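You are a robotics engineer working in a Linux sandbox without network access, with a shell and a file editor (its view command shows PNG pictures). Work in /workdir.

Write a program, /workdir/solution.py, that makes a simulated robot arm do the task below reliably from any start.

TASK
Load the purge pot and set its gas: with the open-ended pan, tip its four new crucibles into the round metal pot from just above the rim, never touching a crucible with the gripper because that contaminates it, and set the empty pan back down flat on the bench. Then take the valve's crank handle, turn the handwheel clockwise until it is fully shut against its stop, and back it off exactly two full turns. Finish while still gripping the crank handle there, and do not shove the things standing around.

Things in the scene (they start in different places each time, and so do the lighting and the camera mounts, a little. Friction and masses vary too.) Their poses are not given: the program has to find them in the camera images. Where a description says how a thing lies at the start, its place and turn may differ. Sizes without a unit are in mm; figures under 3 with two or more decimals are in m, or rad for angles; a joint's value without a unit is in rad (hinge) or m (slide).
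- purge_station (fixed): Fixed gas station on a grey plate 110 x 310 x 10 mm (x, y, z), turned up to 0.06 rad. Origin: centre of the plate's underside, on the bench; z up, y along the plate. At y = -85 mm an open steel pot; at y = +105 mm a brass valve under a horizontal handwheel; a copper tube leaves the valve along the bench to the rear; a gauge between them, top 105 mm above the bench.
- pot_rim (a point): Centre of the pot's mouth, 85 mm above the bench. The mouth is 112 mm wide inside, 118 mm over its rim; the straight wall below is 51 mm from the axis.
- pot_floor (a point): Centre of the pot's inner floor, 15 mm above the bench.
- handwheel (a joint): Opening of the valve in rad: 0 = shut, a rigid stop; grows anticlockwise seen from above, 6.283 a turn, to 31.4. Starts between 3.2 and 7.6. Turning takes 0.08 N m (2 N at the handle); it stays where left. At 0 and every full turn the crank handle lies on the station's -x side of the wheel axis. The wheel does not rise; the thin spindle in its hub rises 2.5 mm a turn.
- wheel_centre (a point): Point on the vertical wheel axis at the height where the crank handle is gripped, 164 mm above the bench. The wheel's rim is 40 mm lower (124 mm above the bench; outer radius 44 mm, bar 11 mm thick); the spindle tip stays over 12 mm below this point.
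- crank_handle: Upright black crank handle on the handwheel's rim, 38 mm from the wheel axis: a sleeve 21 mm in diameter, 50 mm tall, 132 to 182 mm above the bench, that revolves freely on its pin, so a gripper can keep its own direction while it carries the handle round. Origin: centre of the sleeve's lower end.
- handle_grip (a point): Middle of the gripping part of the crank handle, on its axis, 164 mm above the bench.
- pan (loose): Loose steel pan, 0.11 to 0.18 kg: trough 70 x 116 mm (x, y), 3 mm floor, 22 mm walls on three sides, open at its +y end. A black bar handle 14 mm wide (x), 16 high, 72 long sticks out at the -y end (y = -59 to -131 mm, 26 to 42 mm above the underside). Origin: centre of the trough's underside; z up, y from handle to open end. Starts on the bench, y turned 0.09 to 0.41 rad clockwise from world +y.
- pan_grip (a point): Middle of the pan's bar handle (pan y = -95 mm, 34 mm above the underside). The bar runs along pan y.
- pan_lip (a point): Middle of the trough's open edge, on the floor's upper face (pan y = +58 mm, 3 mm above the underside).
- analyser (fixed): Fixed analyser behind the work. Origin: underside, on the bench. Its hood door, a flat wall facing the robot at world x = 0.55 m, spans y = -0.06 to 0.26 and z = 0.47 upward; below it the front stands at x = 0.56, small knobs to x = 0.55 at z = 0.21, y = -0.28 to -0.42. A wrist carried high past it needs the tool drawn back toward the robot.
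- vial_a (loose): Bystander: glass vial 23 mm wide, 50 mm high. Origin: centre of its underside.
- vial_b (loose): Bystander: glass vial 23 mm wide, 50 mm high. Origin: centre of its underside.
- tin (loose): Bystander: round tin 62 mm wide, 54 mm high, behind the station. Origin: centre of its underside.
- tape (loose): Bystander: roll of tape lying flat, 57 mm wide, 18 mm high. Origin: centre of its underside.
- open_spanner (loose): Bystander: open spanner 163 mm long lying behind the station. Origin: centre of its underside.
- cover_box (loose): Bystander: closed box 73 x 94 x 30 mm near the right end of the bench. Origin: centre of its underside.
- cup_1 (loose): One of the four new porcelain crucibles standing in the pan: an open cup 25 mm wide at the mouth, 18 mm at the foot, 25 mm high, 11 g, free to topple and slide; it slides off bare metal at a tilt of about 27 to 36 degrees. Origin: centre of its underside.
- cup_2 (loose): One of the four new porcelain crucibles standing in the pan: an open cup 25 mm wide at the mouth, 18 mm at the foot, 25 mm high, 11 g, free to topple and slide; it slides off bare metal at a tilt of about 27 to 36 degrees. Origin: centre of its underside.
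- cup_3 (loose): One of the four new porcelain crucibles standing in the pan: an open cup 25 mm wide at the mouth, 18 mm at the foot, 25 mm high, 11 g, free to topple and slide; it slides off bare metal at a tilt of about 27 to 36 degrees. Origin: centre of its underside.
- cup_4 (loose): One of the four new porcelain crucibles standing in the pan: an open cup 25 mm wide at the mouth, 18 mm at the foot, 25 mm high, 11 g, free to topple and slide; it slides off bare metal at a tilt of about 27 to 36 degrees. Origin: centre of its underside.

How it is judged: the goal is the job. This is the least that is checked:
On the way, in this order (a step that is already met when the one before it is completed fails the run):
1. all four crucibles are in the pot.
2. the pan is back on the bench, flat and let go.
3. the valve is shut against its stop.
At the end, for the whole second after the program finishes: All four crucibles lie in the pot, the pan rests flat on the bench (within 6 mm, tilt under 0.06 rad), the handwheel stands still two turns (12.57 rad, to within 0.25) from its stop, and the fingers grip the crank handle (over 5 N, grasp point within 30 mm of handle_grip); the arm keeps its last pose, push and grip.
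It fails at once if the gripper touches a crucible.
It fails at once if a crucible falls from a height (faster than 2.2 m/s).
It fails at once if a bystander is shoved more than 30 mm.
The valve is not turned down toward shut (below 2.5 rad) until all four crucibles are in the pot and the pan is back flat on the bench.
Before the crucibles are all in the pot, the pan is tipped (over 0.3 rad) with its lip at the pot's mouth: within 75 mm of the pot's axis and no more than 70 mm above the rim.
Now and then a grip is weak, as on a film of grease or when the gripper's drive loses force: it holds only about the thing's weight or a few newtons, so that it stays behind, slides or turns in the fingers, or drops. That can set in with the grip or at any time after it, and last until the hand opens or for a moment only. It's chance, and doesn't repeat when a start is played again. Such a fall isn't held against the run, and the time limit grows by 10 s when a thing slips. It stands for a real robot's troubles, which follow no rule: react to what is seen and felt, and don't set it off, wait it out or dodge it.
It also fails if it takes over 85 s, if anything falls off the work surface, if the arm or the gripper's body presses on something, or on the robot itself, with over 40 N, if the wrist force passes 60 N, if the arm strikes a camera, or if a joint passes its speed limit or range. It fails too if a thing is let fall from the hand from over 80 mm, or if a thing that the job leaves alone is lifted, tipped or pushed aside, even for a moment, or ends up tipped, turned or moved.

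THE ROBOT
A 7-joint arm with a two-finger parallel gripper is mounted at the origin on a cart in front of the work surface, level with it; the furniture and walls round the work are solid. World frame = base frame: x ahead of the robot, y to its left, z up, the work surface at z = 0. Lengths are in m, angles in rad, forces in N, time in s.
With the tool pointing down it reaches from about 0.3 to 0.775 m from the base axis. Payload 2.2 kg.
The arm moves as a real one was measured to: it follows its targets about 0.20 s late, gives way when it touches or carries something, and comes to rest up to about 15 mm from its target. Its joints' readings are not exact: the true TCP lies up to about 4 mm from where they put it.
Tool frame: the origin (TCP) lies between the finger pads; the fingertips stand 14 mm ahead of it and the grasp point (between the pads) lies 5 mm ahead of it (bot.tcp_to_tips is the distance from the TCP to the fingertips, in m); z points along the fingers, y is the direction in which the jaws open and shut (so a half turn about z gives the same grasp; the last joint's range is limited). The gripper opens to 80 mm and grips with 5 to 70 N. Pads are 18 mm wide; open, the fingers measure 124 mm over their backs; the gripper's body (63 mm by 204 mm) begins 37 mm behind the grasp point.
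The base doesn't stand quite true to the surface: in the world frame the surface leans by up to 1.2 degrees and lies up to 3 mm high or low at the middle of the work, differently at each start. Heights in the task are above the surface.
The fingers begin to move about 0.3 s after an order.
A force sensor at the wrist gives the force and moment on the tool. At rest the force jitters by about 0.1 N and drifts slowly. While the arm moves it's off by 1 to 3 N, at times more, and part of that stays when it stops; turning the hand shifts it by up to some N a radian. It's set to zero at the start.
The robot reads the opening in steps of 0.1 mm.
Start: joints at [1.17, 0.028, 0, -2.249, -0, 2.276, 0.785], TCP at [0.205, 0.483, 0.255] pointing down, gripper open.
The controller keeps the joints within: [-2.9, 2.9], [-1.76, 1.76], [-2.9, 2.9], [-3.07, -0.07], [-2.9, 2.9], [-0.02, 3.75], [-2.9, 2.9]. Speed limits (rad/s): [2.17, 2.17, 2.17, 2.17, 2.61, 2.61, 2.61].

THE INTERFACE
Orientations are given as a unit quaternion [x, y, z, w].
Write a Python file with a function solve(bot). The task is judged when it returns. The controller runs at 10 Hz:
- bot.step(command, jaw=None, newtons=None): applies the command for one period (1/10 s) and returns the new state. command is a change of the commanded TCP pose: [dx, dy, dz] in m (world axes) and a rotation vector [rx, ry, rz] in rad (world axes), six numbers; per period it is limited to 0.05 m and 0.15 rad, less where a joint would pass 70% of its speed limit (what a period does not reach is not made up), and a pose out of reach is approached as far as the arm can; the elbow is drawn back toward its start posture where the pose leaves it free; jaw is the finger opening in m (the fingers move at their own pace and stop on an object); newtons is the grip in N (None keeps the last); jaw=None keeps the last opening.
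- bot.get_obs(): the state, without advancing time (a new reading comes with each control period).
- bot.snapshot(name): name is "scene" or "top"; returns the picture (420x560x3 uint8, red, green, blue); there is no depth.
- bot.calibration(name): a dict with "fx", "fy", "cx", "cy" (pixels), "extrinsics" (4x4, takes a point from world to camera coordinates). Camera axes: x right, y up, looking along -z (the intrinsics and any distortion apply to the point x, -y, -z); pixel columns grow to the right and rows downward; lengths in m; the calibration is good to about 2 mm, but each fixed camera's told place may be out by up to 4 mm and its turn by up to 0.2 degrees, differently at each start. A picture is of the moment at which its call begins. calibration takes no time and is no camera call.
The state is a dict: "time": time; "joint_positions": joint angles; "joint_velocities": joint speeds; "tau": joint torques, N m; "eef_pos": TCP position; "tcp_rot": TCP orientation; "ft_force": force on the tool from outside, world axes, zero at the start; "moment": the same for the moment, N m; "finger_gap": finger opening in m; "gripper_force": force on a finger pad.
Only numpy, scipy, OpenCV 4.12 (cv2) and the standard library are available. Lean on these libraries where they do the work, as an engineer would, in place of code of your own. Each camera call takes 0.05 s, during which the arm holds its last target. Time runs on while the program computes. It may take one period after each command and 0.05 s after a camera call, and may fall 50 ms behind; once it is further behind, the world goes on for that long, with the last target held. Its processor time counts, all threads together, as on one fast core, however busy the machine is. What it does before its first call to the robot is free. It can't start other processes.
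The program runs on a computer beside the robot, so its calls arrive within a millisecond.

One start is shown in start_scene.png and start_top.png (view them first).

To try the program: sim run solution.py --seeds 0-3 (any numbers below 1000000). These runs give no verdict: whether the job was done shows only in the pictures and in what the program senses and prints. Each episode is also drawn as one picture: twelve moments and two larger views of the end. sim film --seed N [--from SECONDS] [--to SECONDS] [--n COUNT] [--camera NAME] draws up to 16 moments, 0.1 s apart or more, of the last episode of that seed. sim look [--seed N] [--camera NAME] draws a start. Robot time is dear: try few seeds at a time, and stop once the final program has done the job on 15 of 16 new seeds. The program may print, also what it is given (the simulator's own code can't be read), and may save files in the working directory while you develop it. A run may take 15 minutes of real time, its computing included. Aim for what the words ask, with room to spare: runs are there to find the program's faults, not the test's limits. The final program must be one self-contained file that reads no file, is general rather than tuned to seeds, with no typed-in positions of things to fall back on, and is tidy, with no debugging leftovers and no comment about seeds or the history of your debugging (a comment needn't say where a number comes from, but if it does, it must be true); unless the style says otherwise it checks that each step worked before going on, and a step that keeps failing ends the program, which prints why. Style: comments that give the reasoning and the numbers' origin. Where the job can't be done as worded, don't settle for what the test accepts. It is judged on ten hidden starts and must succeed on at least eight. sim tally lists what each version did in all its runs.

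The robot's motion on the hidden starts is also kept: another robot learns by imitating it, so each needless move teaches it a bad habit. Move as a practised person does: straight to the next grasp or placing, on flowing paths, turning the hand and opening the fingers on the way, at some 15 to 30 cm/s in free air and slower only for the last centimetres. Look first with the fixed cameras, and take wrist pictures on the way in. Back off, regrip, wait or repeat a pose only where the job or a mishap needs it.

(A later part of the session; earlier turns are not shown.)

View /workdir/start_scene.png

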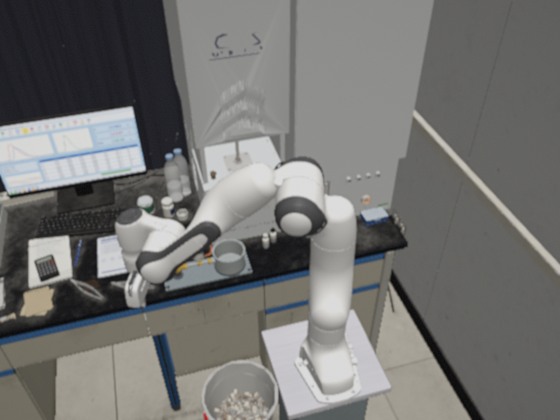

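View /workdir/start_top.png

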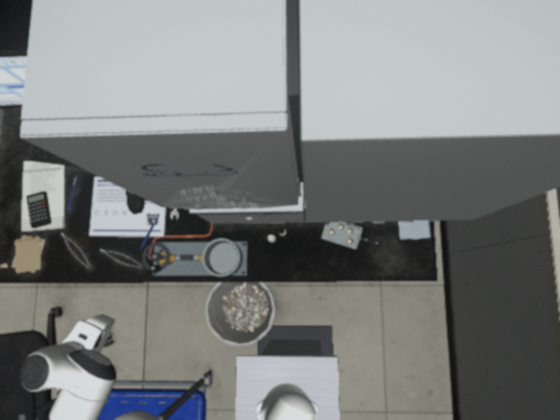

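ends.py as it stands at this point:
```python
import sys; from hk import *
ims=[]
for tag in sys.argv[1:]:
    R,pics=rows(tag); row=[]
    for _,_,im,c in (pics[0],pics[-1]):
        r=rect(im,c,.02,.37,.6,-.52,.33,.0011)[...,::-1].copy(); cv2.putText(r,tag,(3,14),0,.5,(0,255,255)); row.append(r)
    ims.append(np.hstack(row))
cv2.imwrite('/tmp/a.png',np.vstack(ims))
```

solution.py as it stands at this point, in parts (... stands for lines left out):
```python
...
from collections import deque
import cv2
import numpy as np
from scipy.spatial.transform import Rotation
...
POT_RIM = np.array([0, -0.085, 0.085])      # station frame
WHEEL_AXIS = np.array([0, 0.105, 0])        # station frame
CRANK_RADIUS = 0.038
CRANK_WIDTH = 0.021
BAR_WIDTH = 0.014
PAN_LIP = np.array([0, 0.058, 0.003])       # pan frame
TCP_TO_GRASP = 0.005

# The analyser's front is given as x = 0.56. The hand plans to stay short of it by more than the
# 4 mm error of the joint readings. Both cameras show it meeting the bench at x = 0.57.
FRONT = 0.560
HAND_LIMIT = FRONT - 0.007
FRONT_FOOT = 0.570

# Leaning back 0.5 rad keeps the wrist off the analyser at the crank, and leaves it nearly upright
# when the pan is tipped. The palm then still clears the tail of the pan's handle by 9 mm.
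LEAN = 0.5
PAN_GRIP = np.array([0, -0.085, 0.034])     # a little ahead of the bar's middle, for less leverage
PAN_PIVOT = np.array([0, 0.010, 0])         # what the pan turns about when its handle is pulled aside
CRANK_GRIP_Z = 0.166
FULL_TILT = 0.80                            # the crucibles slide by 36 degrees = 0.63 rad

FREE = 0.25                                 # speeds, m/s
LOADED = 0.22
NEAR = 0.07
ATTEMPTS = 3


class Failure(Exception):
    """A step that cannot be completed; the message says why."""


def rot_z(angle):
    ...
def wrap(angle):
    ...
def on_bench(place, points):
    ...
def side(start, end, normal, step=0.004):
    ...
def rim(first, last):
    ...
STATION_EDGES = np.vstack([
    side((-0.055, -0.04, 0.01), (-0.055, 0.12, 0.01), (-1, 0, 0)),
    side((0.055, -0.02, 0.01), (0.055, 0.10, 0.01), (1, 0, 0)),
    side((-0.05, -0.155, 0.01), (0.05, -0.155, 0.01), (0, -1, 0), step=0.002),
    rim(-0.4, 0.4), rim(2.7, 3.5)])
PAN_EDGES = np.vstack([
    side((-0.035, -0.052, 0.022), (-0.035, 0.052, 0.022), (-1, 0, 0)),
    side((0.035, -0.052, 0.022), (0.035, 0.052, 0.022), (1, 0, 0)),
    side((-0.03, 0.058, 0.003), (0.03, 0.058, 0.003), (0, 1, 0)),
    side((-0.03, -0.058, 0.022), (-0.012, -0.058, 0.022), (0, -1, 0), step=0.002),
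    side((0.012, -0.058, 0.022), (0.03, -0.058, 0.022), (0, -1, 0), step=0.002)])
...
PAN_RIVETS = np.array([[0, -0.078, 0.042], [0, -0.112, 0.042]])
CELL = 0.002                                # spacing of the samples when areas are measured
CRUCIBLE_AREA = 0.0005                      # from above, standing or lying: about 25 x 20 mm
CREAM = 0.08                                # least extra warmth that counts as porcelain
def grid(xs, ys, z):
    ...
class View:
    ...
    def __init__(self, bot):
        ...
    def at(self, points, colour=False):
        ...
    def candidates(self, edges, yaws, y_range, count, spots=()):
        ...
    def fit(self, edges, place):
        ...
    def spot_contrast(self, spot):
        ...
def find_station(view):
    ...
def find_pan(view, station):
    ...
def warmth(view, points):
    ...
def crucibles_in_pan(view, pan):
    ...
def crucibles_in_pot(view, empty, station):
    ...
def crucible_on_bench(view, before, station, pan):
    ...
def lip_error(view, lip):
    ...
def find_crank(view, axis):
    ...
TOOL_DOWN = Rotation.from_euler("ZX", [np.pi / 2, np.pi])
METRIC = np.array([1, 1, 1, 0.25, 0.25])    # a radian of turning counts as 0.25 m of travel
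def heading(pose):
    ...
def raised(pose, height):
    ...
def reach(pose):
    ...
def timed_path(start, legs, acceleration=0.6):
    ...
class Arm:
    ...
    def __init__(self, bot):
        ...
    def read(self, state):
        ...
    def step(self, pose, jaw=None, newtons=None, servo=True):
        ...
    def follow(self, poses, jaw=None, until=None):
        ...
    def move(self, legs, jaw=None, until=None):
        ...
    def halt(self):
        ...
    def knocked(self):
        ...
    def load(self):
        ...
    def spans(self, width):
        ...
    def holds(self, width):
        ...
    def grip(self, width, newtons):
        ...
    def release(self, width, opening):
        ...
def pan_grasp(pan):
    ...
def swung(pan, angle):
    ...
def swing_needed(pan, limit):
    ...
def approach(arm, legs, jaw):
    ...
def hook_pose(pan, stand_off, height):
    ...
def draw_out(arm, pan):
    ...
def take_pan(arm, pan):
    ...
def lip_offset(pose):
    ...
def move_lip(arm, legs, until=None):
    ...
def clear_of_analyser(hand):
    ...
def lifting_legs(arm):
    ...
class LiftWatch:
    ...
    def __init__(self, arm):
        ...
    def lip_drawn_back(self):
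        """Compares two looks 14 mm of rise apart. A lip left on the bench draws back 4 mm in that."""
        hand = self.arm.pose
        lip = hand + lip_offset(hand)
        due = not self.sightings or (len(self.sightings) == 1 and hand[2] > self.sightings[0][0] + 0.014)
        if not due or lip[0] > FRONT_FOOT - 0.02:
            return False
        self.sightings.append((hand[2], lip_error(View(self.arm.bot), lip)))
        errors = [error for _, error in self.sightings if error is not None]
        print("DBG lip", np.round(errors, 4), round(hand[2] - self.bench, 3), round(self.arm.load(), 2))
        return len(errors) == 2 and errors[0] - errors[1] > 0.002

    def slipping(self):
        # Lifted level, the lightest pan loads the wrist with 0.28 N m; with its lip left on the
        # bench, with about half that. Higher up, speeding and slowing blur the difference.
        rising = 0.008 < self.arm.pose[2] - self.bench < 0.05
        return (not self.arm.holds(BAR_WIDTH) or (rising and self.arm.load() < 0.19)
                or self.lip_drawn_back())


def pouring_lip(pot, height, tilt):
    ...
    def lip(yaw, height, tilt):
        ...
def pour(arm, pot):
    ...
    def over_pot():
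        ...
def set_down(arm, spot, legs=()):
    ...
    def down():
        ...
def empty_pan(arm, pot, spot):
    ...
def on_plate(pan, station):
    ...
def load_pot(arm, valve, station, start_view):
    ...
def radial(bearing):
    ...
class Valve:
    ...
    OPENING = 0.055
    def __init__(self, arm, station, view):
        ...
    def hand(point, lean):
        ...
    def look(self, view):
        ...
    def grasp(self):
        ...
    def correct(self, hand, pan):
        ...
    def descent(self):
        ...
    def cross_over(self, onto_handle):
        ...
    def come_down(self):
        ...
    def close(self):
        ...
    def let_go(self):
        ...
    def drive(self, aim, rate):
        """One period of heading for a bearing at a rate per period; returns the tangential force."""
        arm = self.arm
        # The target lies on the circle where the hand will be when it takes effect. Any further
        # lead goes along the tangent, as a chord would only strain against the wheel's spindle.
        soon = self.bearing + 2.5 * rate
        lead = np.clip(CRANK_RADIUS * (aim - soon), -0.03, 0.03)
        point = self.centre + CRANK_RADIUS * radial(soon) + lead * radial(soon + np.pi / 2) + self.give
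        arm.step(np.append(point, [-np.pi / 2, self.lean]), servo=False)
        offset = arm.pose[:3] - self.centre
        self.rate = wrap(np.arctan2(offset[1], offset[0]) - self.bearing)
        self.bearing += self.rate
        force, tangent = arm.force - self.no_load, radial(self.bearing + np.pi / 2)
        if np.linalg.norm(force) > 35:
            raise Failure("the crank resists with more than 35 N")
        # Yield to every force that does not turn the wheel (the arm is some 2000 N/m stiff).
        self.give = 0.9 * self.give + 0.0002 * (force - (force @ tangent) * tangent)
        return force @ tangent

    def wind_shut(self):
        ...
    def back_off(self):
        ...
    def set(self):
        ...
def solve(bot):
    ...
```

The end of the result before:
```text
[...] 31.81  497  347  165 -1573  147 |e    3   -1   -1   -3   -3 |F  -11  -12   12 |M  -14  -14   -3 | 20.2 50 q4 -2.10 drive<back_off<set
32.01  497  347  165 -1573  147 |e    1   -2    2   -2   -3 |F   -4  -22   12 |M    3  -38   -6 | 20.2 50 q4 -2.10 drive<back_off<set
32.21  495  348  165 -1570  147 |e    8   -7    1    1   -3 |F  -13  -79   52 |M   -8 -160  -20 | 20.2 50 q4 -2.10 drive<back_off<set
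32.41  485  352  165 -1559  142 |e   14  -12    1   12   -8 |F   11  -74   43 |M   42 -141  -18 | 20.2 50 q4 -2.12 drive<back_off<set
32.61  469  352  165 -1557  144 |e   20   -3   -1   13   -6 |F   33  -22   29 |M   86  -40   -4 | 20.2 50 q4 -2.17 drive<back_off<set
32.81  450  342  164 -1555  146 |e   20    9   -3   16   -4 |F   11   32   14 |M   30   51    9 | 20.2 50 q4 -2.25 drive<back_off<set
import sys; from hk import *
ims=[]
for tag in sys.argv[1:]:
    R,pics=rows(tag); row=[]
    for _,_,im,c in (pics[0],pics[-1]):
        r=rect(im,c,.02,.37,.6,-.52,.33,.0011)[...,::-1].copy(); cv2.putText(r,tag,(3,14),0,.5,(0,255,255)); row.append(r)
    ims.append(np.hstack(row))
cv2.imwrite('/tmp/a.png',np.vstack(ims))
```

```bash
cd /workdir && cp solution.py with_dbg.py && python3 - <<'E'
import re
s=open('solution.py').read()
s=''.join(l for l in s.splitlines(True) if 'DBG' not in l)
def rep(a,b):
    global s
    assert s.count(a)==1,a
    s=s.replace(a,b)
rep("# Yield to every force that does not turn the wheel (the arm is some 2000 N/m stiff).","# Yield to every force that does not turn the wheel, by 2 mm a newton once settled.")
rep('''"""Compares two looks 14 mm of rise apart. A lip left on the bench draws back 4 mm in that."""''',
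    '''"""Compares two looks 14 mm of rise apart; a lip left on the bench draws back some 4 mm."""''')
rep("""        # Lifted level, the lightest pan loads the wrist with 0.28 N m; with its lip left on the
        # bench, with about half that. Higher up, speeding and slowing blur the difference.
""","""        # Lifted level, a light pan loads the wrist with about 0.28 N m; hanging loose with its lip
        # on the bench, with half that at most. Higher up, speeding and slowing blur the difference.
""")
rep("""# The analyser's front is given as x = 0.56. The hand plans to stay short of it by more than the
# 4 mm error of the joint readings. Both cameras show it meeting the bench at x = 0.57.
""","""# The analyser's front is given as x = 0.56. At the pan, the gripper's body plans to stay short of
# it by more than the 4 mm error of the joint readings. Both cameras show the front meeting the
# bench at x = 0.57, which is as far as the fingertips go for a handle that lies close to it.
""")
rep("""FREE = 0.25                                 # speeds, m/s
LOADED = 0.22
NEAR = 0.07
""","""FREE = 0.25                                 # speeds, m/s: in free air,
LOADED = 0.22                               # with crucibles standing in the pan,
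NEAR = 0.07                                 # and over the last centimetres
""")
open('solution.py','w').write(s)
E
awk 'length>105{print FILENAME": "FNR": "length}' solution.py; python3 -m pyflakes solution.py 2>&1 | head; grep -n -i "seed\|debug\|print" solution.py
cat > fin.py <<'E'
import sys,glob,cv2,numpy as np,re
rows=[]
for s in sys.argv[1:]:
    f=max(glob.glob(f'pics/film_*_{s}.png'),key=lambda n:int(n.split('_')[1])); im=cv2.imread(f)
    a=cv2.resize(im[880:1000,130:490],None,fx=3,fy=3,interpolation=cv2.INTER_CUBIC)
    b=cv2.resize(im[880:1000,760:1050],None,fx=3,fy=3,interpolation=cv2.INTER_CUBIC)
    r=np.hstack([a,b]); cv2.putText(r,s,(5,25),0,.9,(0,255,255),2); rows.append(r)
cv2.imwrite('/tmp/a.png',np.vstack(rows))
E
sim run solution.py --seeds 100-103; python3 fin.py 100 101 102 103; sim look --seed 100 --camera top
```

```text
solution.py: 227: 106
solution.py: 463: 110
611:        print("The pan is not firmly held.")
639:            print("The pan is not in hand; looking for it again.")
820:            print("The crank handle is not firmly held; taking it again.")
834:        print("Stopped:", reason)
836:        print("The pot is loaded and the valve stands two turns open.")
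seed 100: ran (32.28 s, 0.08 s of it while the program computed)
  peaks (forces smoothed over 0.04 s; joint_speed as a share of its limit): {'wrist_N': 11.72, 'joint_speed': 0.55}
  printed:
    The pot is loaded and the valve stands two turns open.
seed 101: ran (30.57 s, 0.07 s of it while the program computed)
  peaks (forces smoothed over 0.04 s; joint_speed as a share of its limit): {'wrist_N': 11.72, 'joint_speed': 0.57}
  printed:
    The pot is loaded and the valve stands two turns open.
seed 102: ran (32.18 s, 0.08 s of it while the program computed)
  peaks (forces smoothed over 0.04 s; joint_speed as a share of its limit): {'wrist_N': 9.67, 'joint_speed': 0.7}
  printed:
    The pot is loaded and the valve stands two turns open.
seed 103: ran (34.87 s, 0.07 s of it while the program computed)
  peaks (forces smoothed over 0.04 s; joint_speed as a share of its limit): {'wrist_N': 10.52, 'joint_speed': 0.58}
  printed:
    The pot is loaded and the valve stands two turns open.
seed 100 drawn, picture: /workdir/pics/film_70_100.png
seed 101 drawn, picture: /workdir/pics/film_70_101.png
seed 102 drawn, picture: /workdir/pics/film_70_102.png
seed 103 drawn, picture: /workdir/pics/film_70_103.png
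4 run
picture: /workdir/pics/look_3.png
```

View /tmp/a.png

View /workdir/pics/look_3.png

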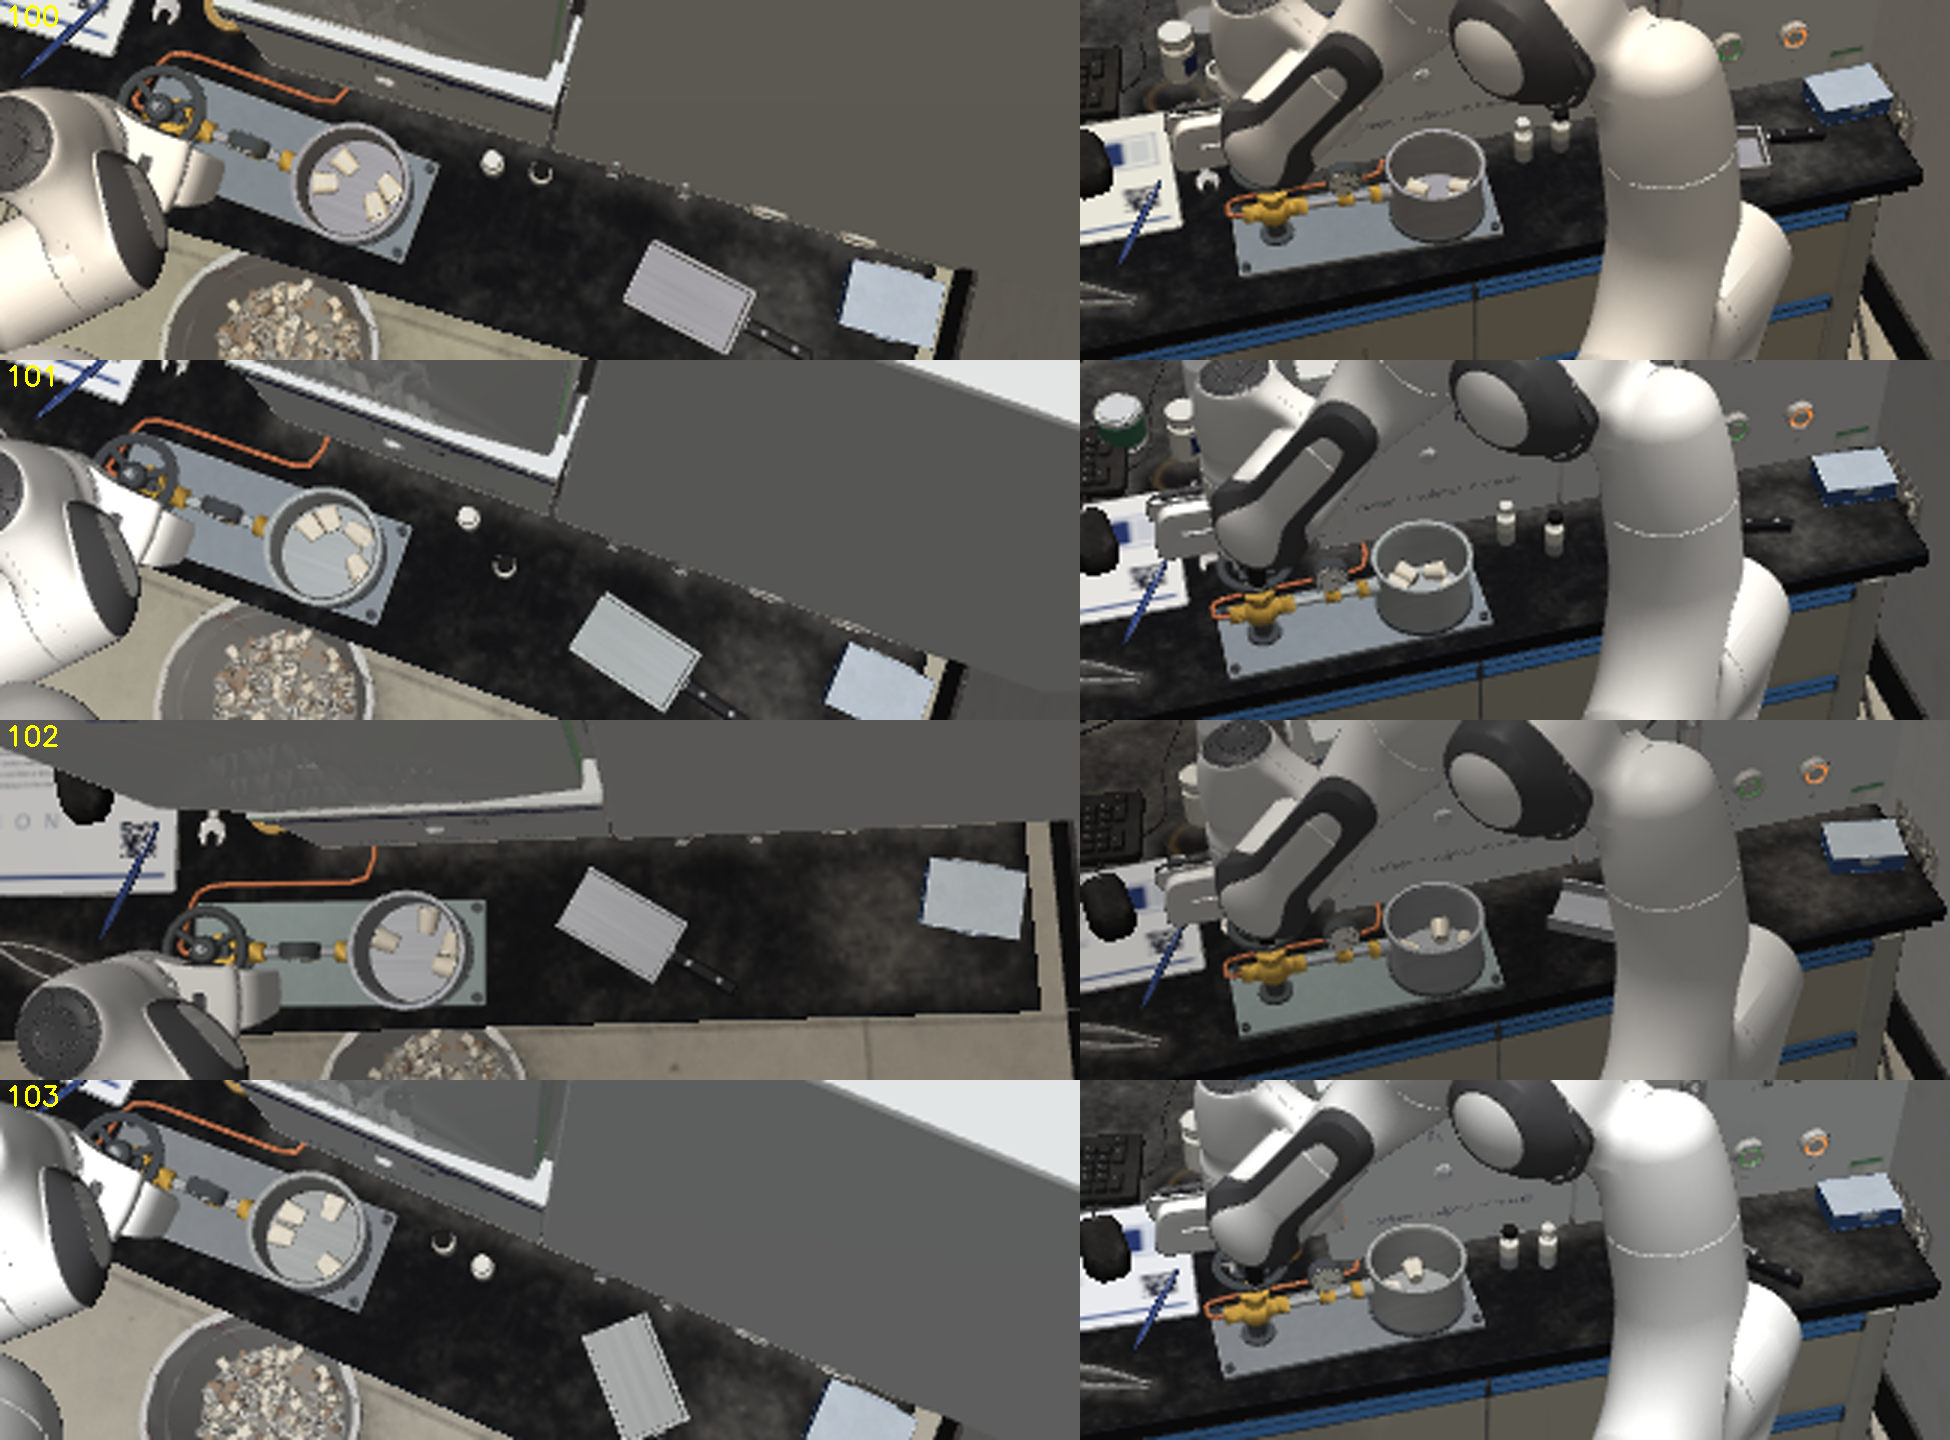

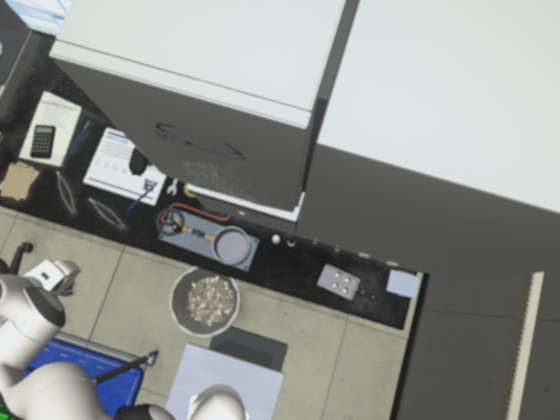

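```bash
cd /workdir && cat > fin.py <<'E'
import sys,glob,cv2,numpy as np,subprocess
rows=[]
for s in sys.argv[1:]:
    f=max(glob.glob(f'pics/film_*_{s}.png'),key=lambda n:int(n.split('_')[1])); im=cv2.imread(f)[675:1125,:600]
    p=subprocess.run(['sim','look','--seed',s,'--camera','top'],capture_output=True,text=True).stdout.split()[-1]
    st=cv2.resize(cv2.imread(p),(600,450),interpolation=cv2.INTER_CUBIC)
    r=np.hstack([cv2.resize(i[190:350,120:490],None,fx=2.5,fy=2.5,interpolation=cv2.INTER_CUBIC) for i in (st,im)])
    cv2.putText(r,s,(5,25),0,.9,(0,255,255),2); rows.append(r)
cv2.imwrite('/tmp/a.png',np.vstack(rows))
E
python3 fin.py 100 101 102 103
```

View /tmp/a.png

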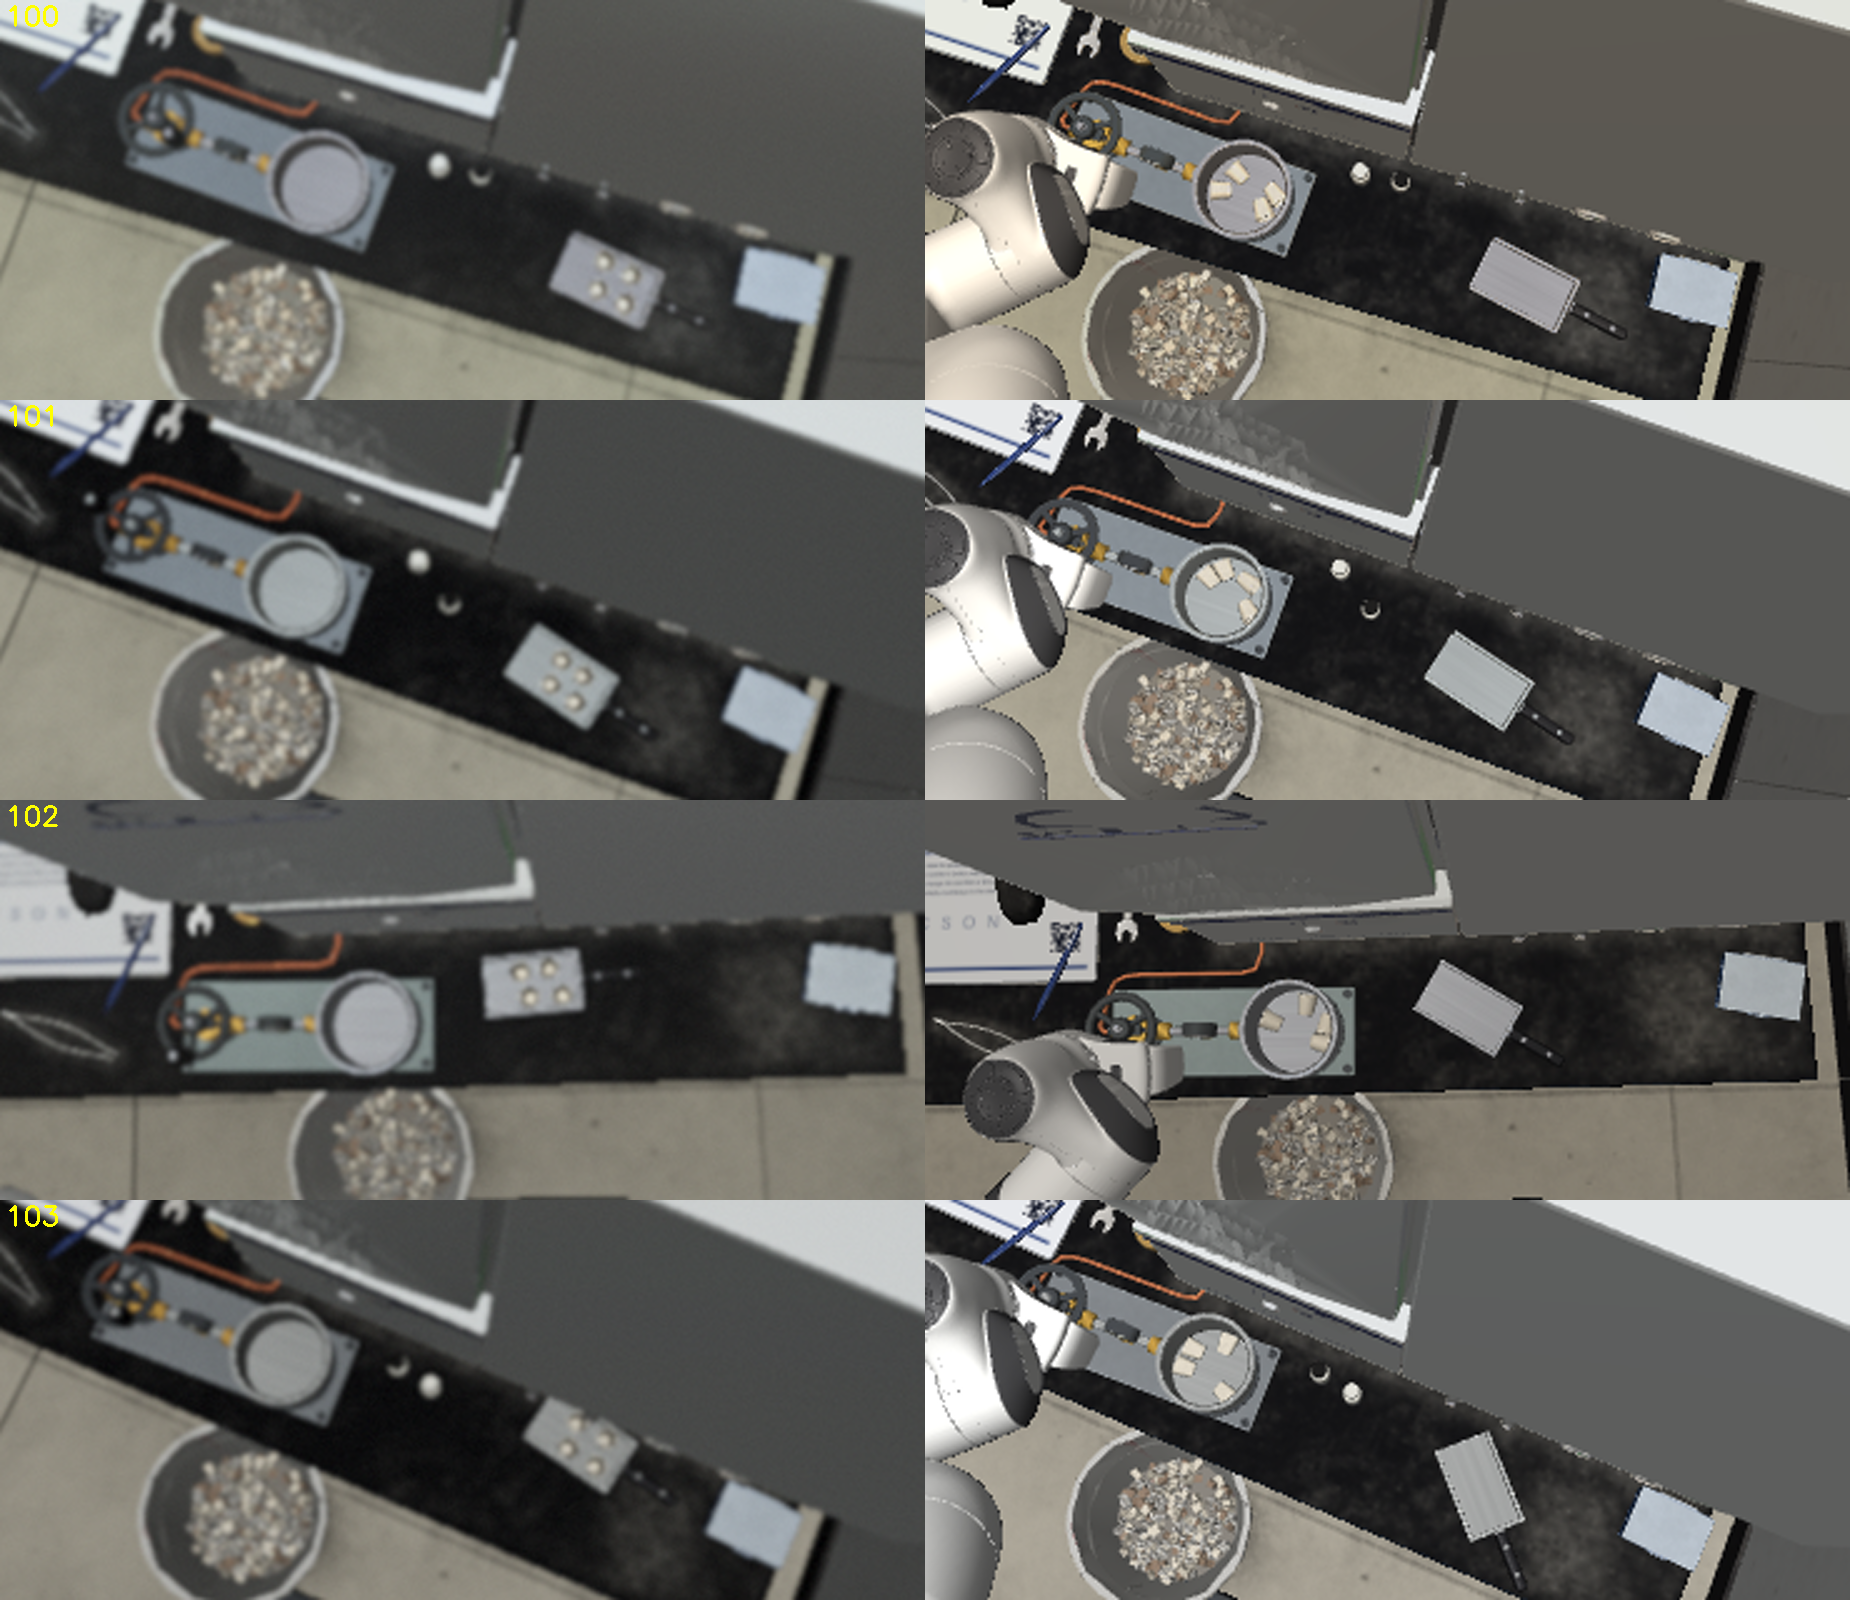

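```bash
cd /workdir && sim run solution.py --seeds 104-107; python3 fin.py 104 105 106 107
```

View /tmp/a.png

```text
seed 104: ran (34.36 s, 0.06 s of it while the program computed)
  peaks (forces smoothed over 0.04 s; joint_speed as a share of its limit): {'wrist_N': 10.07, 'joint_speed': 0.56}
  printed:
    The pot is loaded and the valve stands two turns open.
seed 105: ran (41.33 s, 0.08 s of it while the program computed)
  peaks (forces smoothed over 0.04 s; joint_speed as a share of its limit): {'wrist_N': 11.58, 'joint_speed': 0.56}
  printed:
    The pan is not in hand; looking for it again.
    The pot is loaded and the valve stands two turns open.
seed 106: ran (33.18 s, 0.18 s of it while the program computed)
  peaks (forces smoothed over 0.04 s; joint_speed as a share of its limit): {'wrist_N': 10.42, 'joint_speed': 0.54}
  printed:
    The pot is loaded and the valve stands two turns open.
seed 107: ran (35.57 s, 0.17 s of it while the program computed)
  peaks (forces smoothed over 0.04 s; joint_speed as a share of its limit): {'wrist_N': 10.38, 'joint_speed': 0.54}
  printed:
    The pot is loaded and the valve stands two turns open.
seed 104 drawn, picture: /workdir/pics/film_74_104.png
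seed 105 drawn, picture: /workdir/pics/film_74_105.png
seed 106 drawn, picture: /workdir/pics/film_74_106.png
seed 107 drawn, picture: /workdir/pics/film_74_107.png
4 run
```

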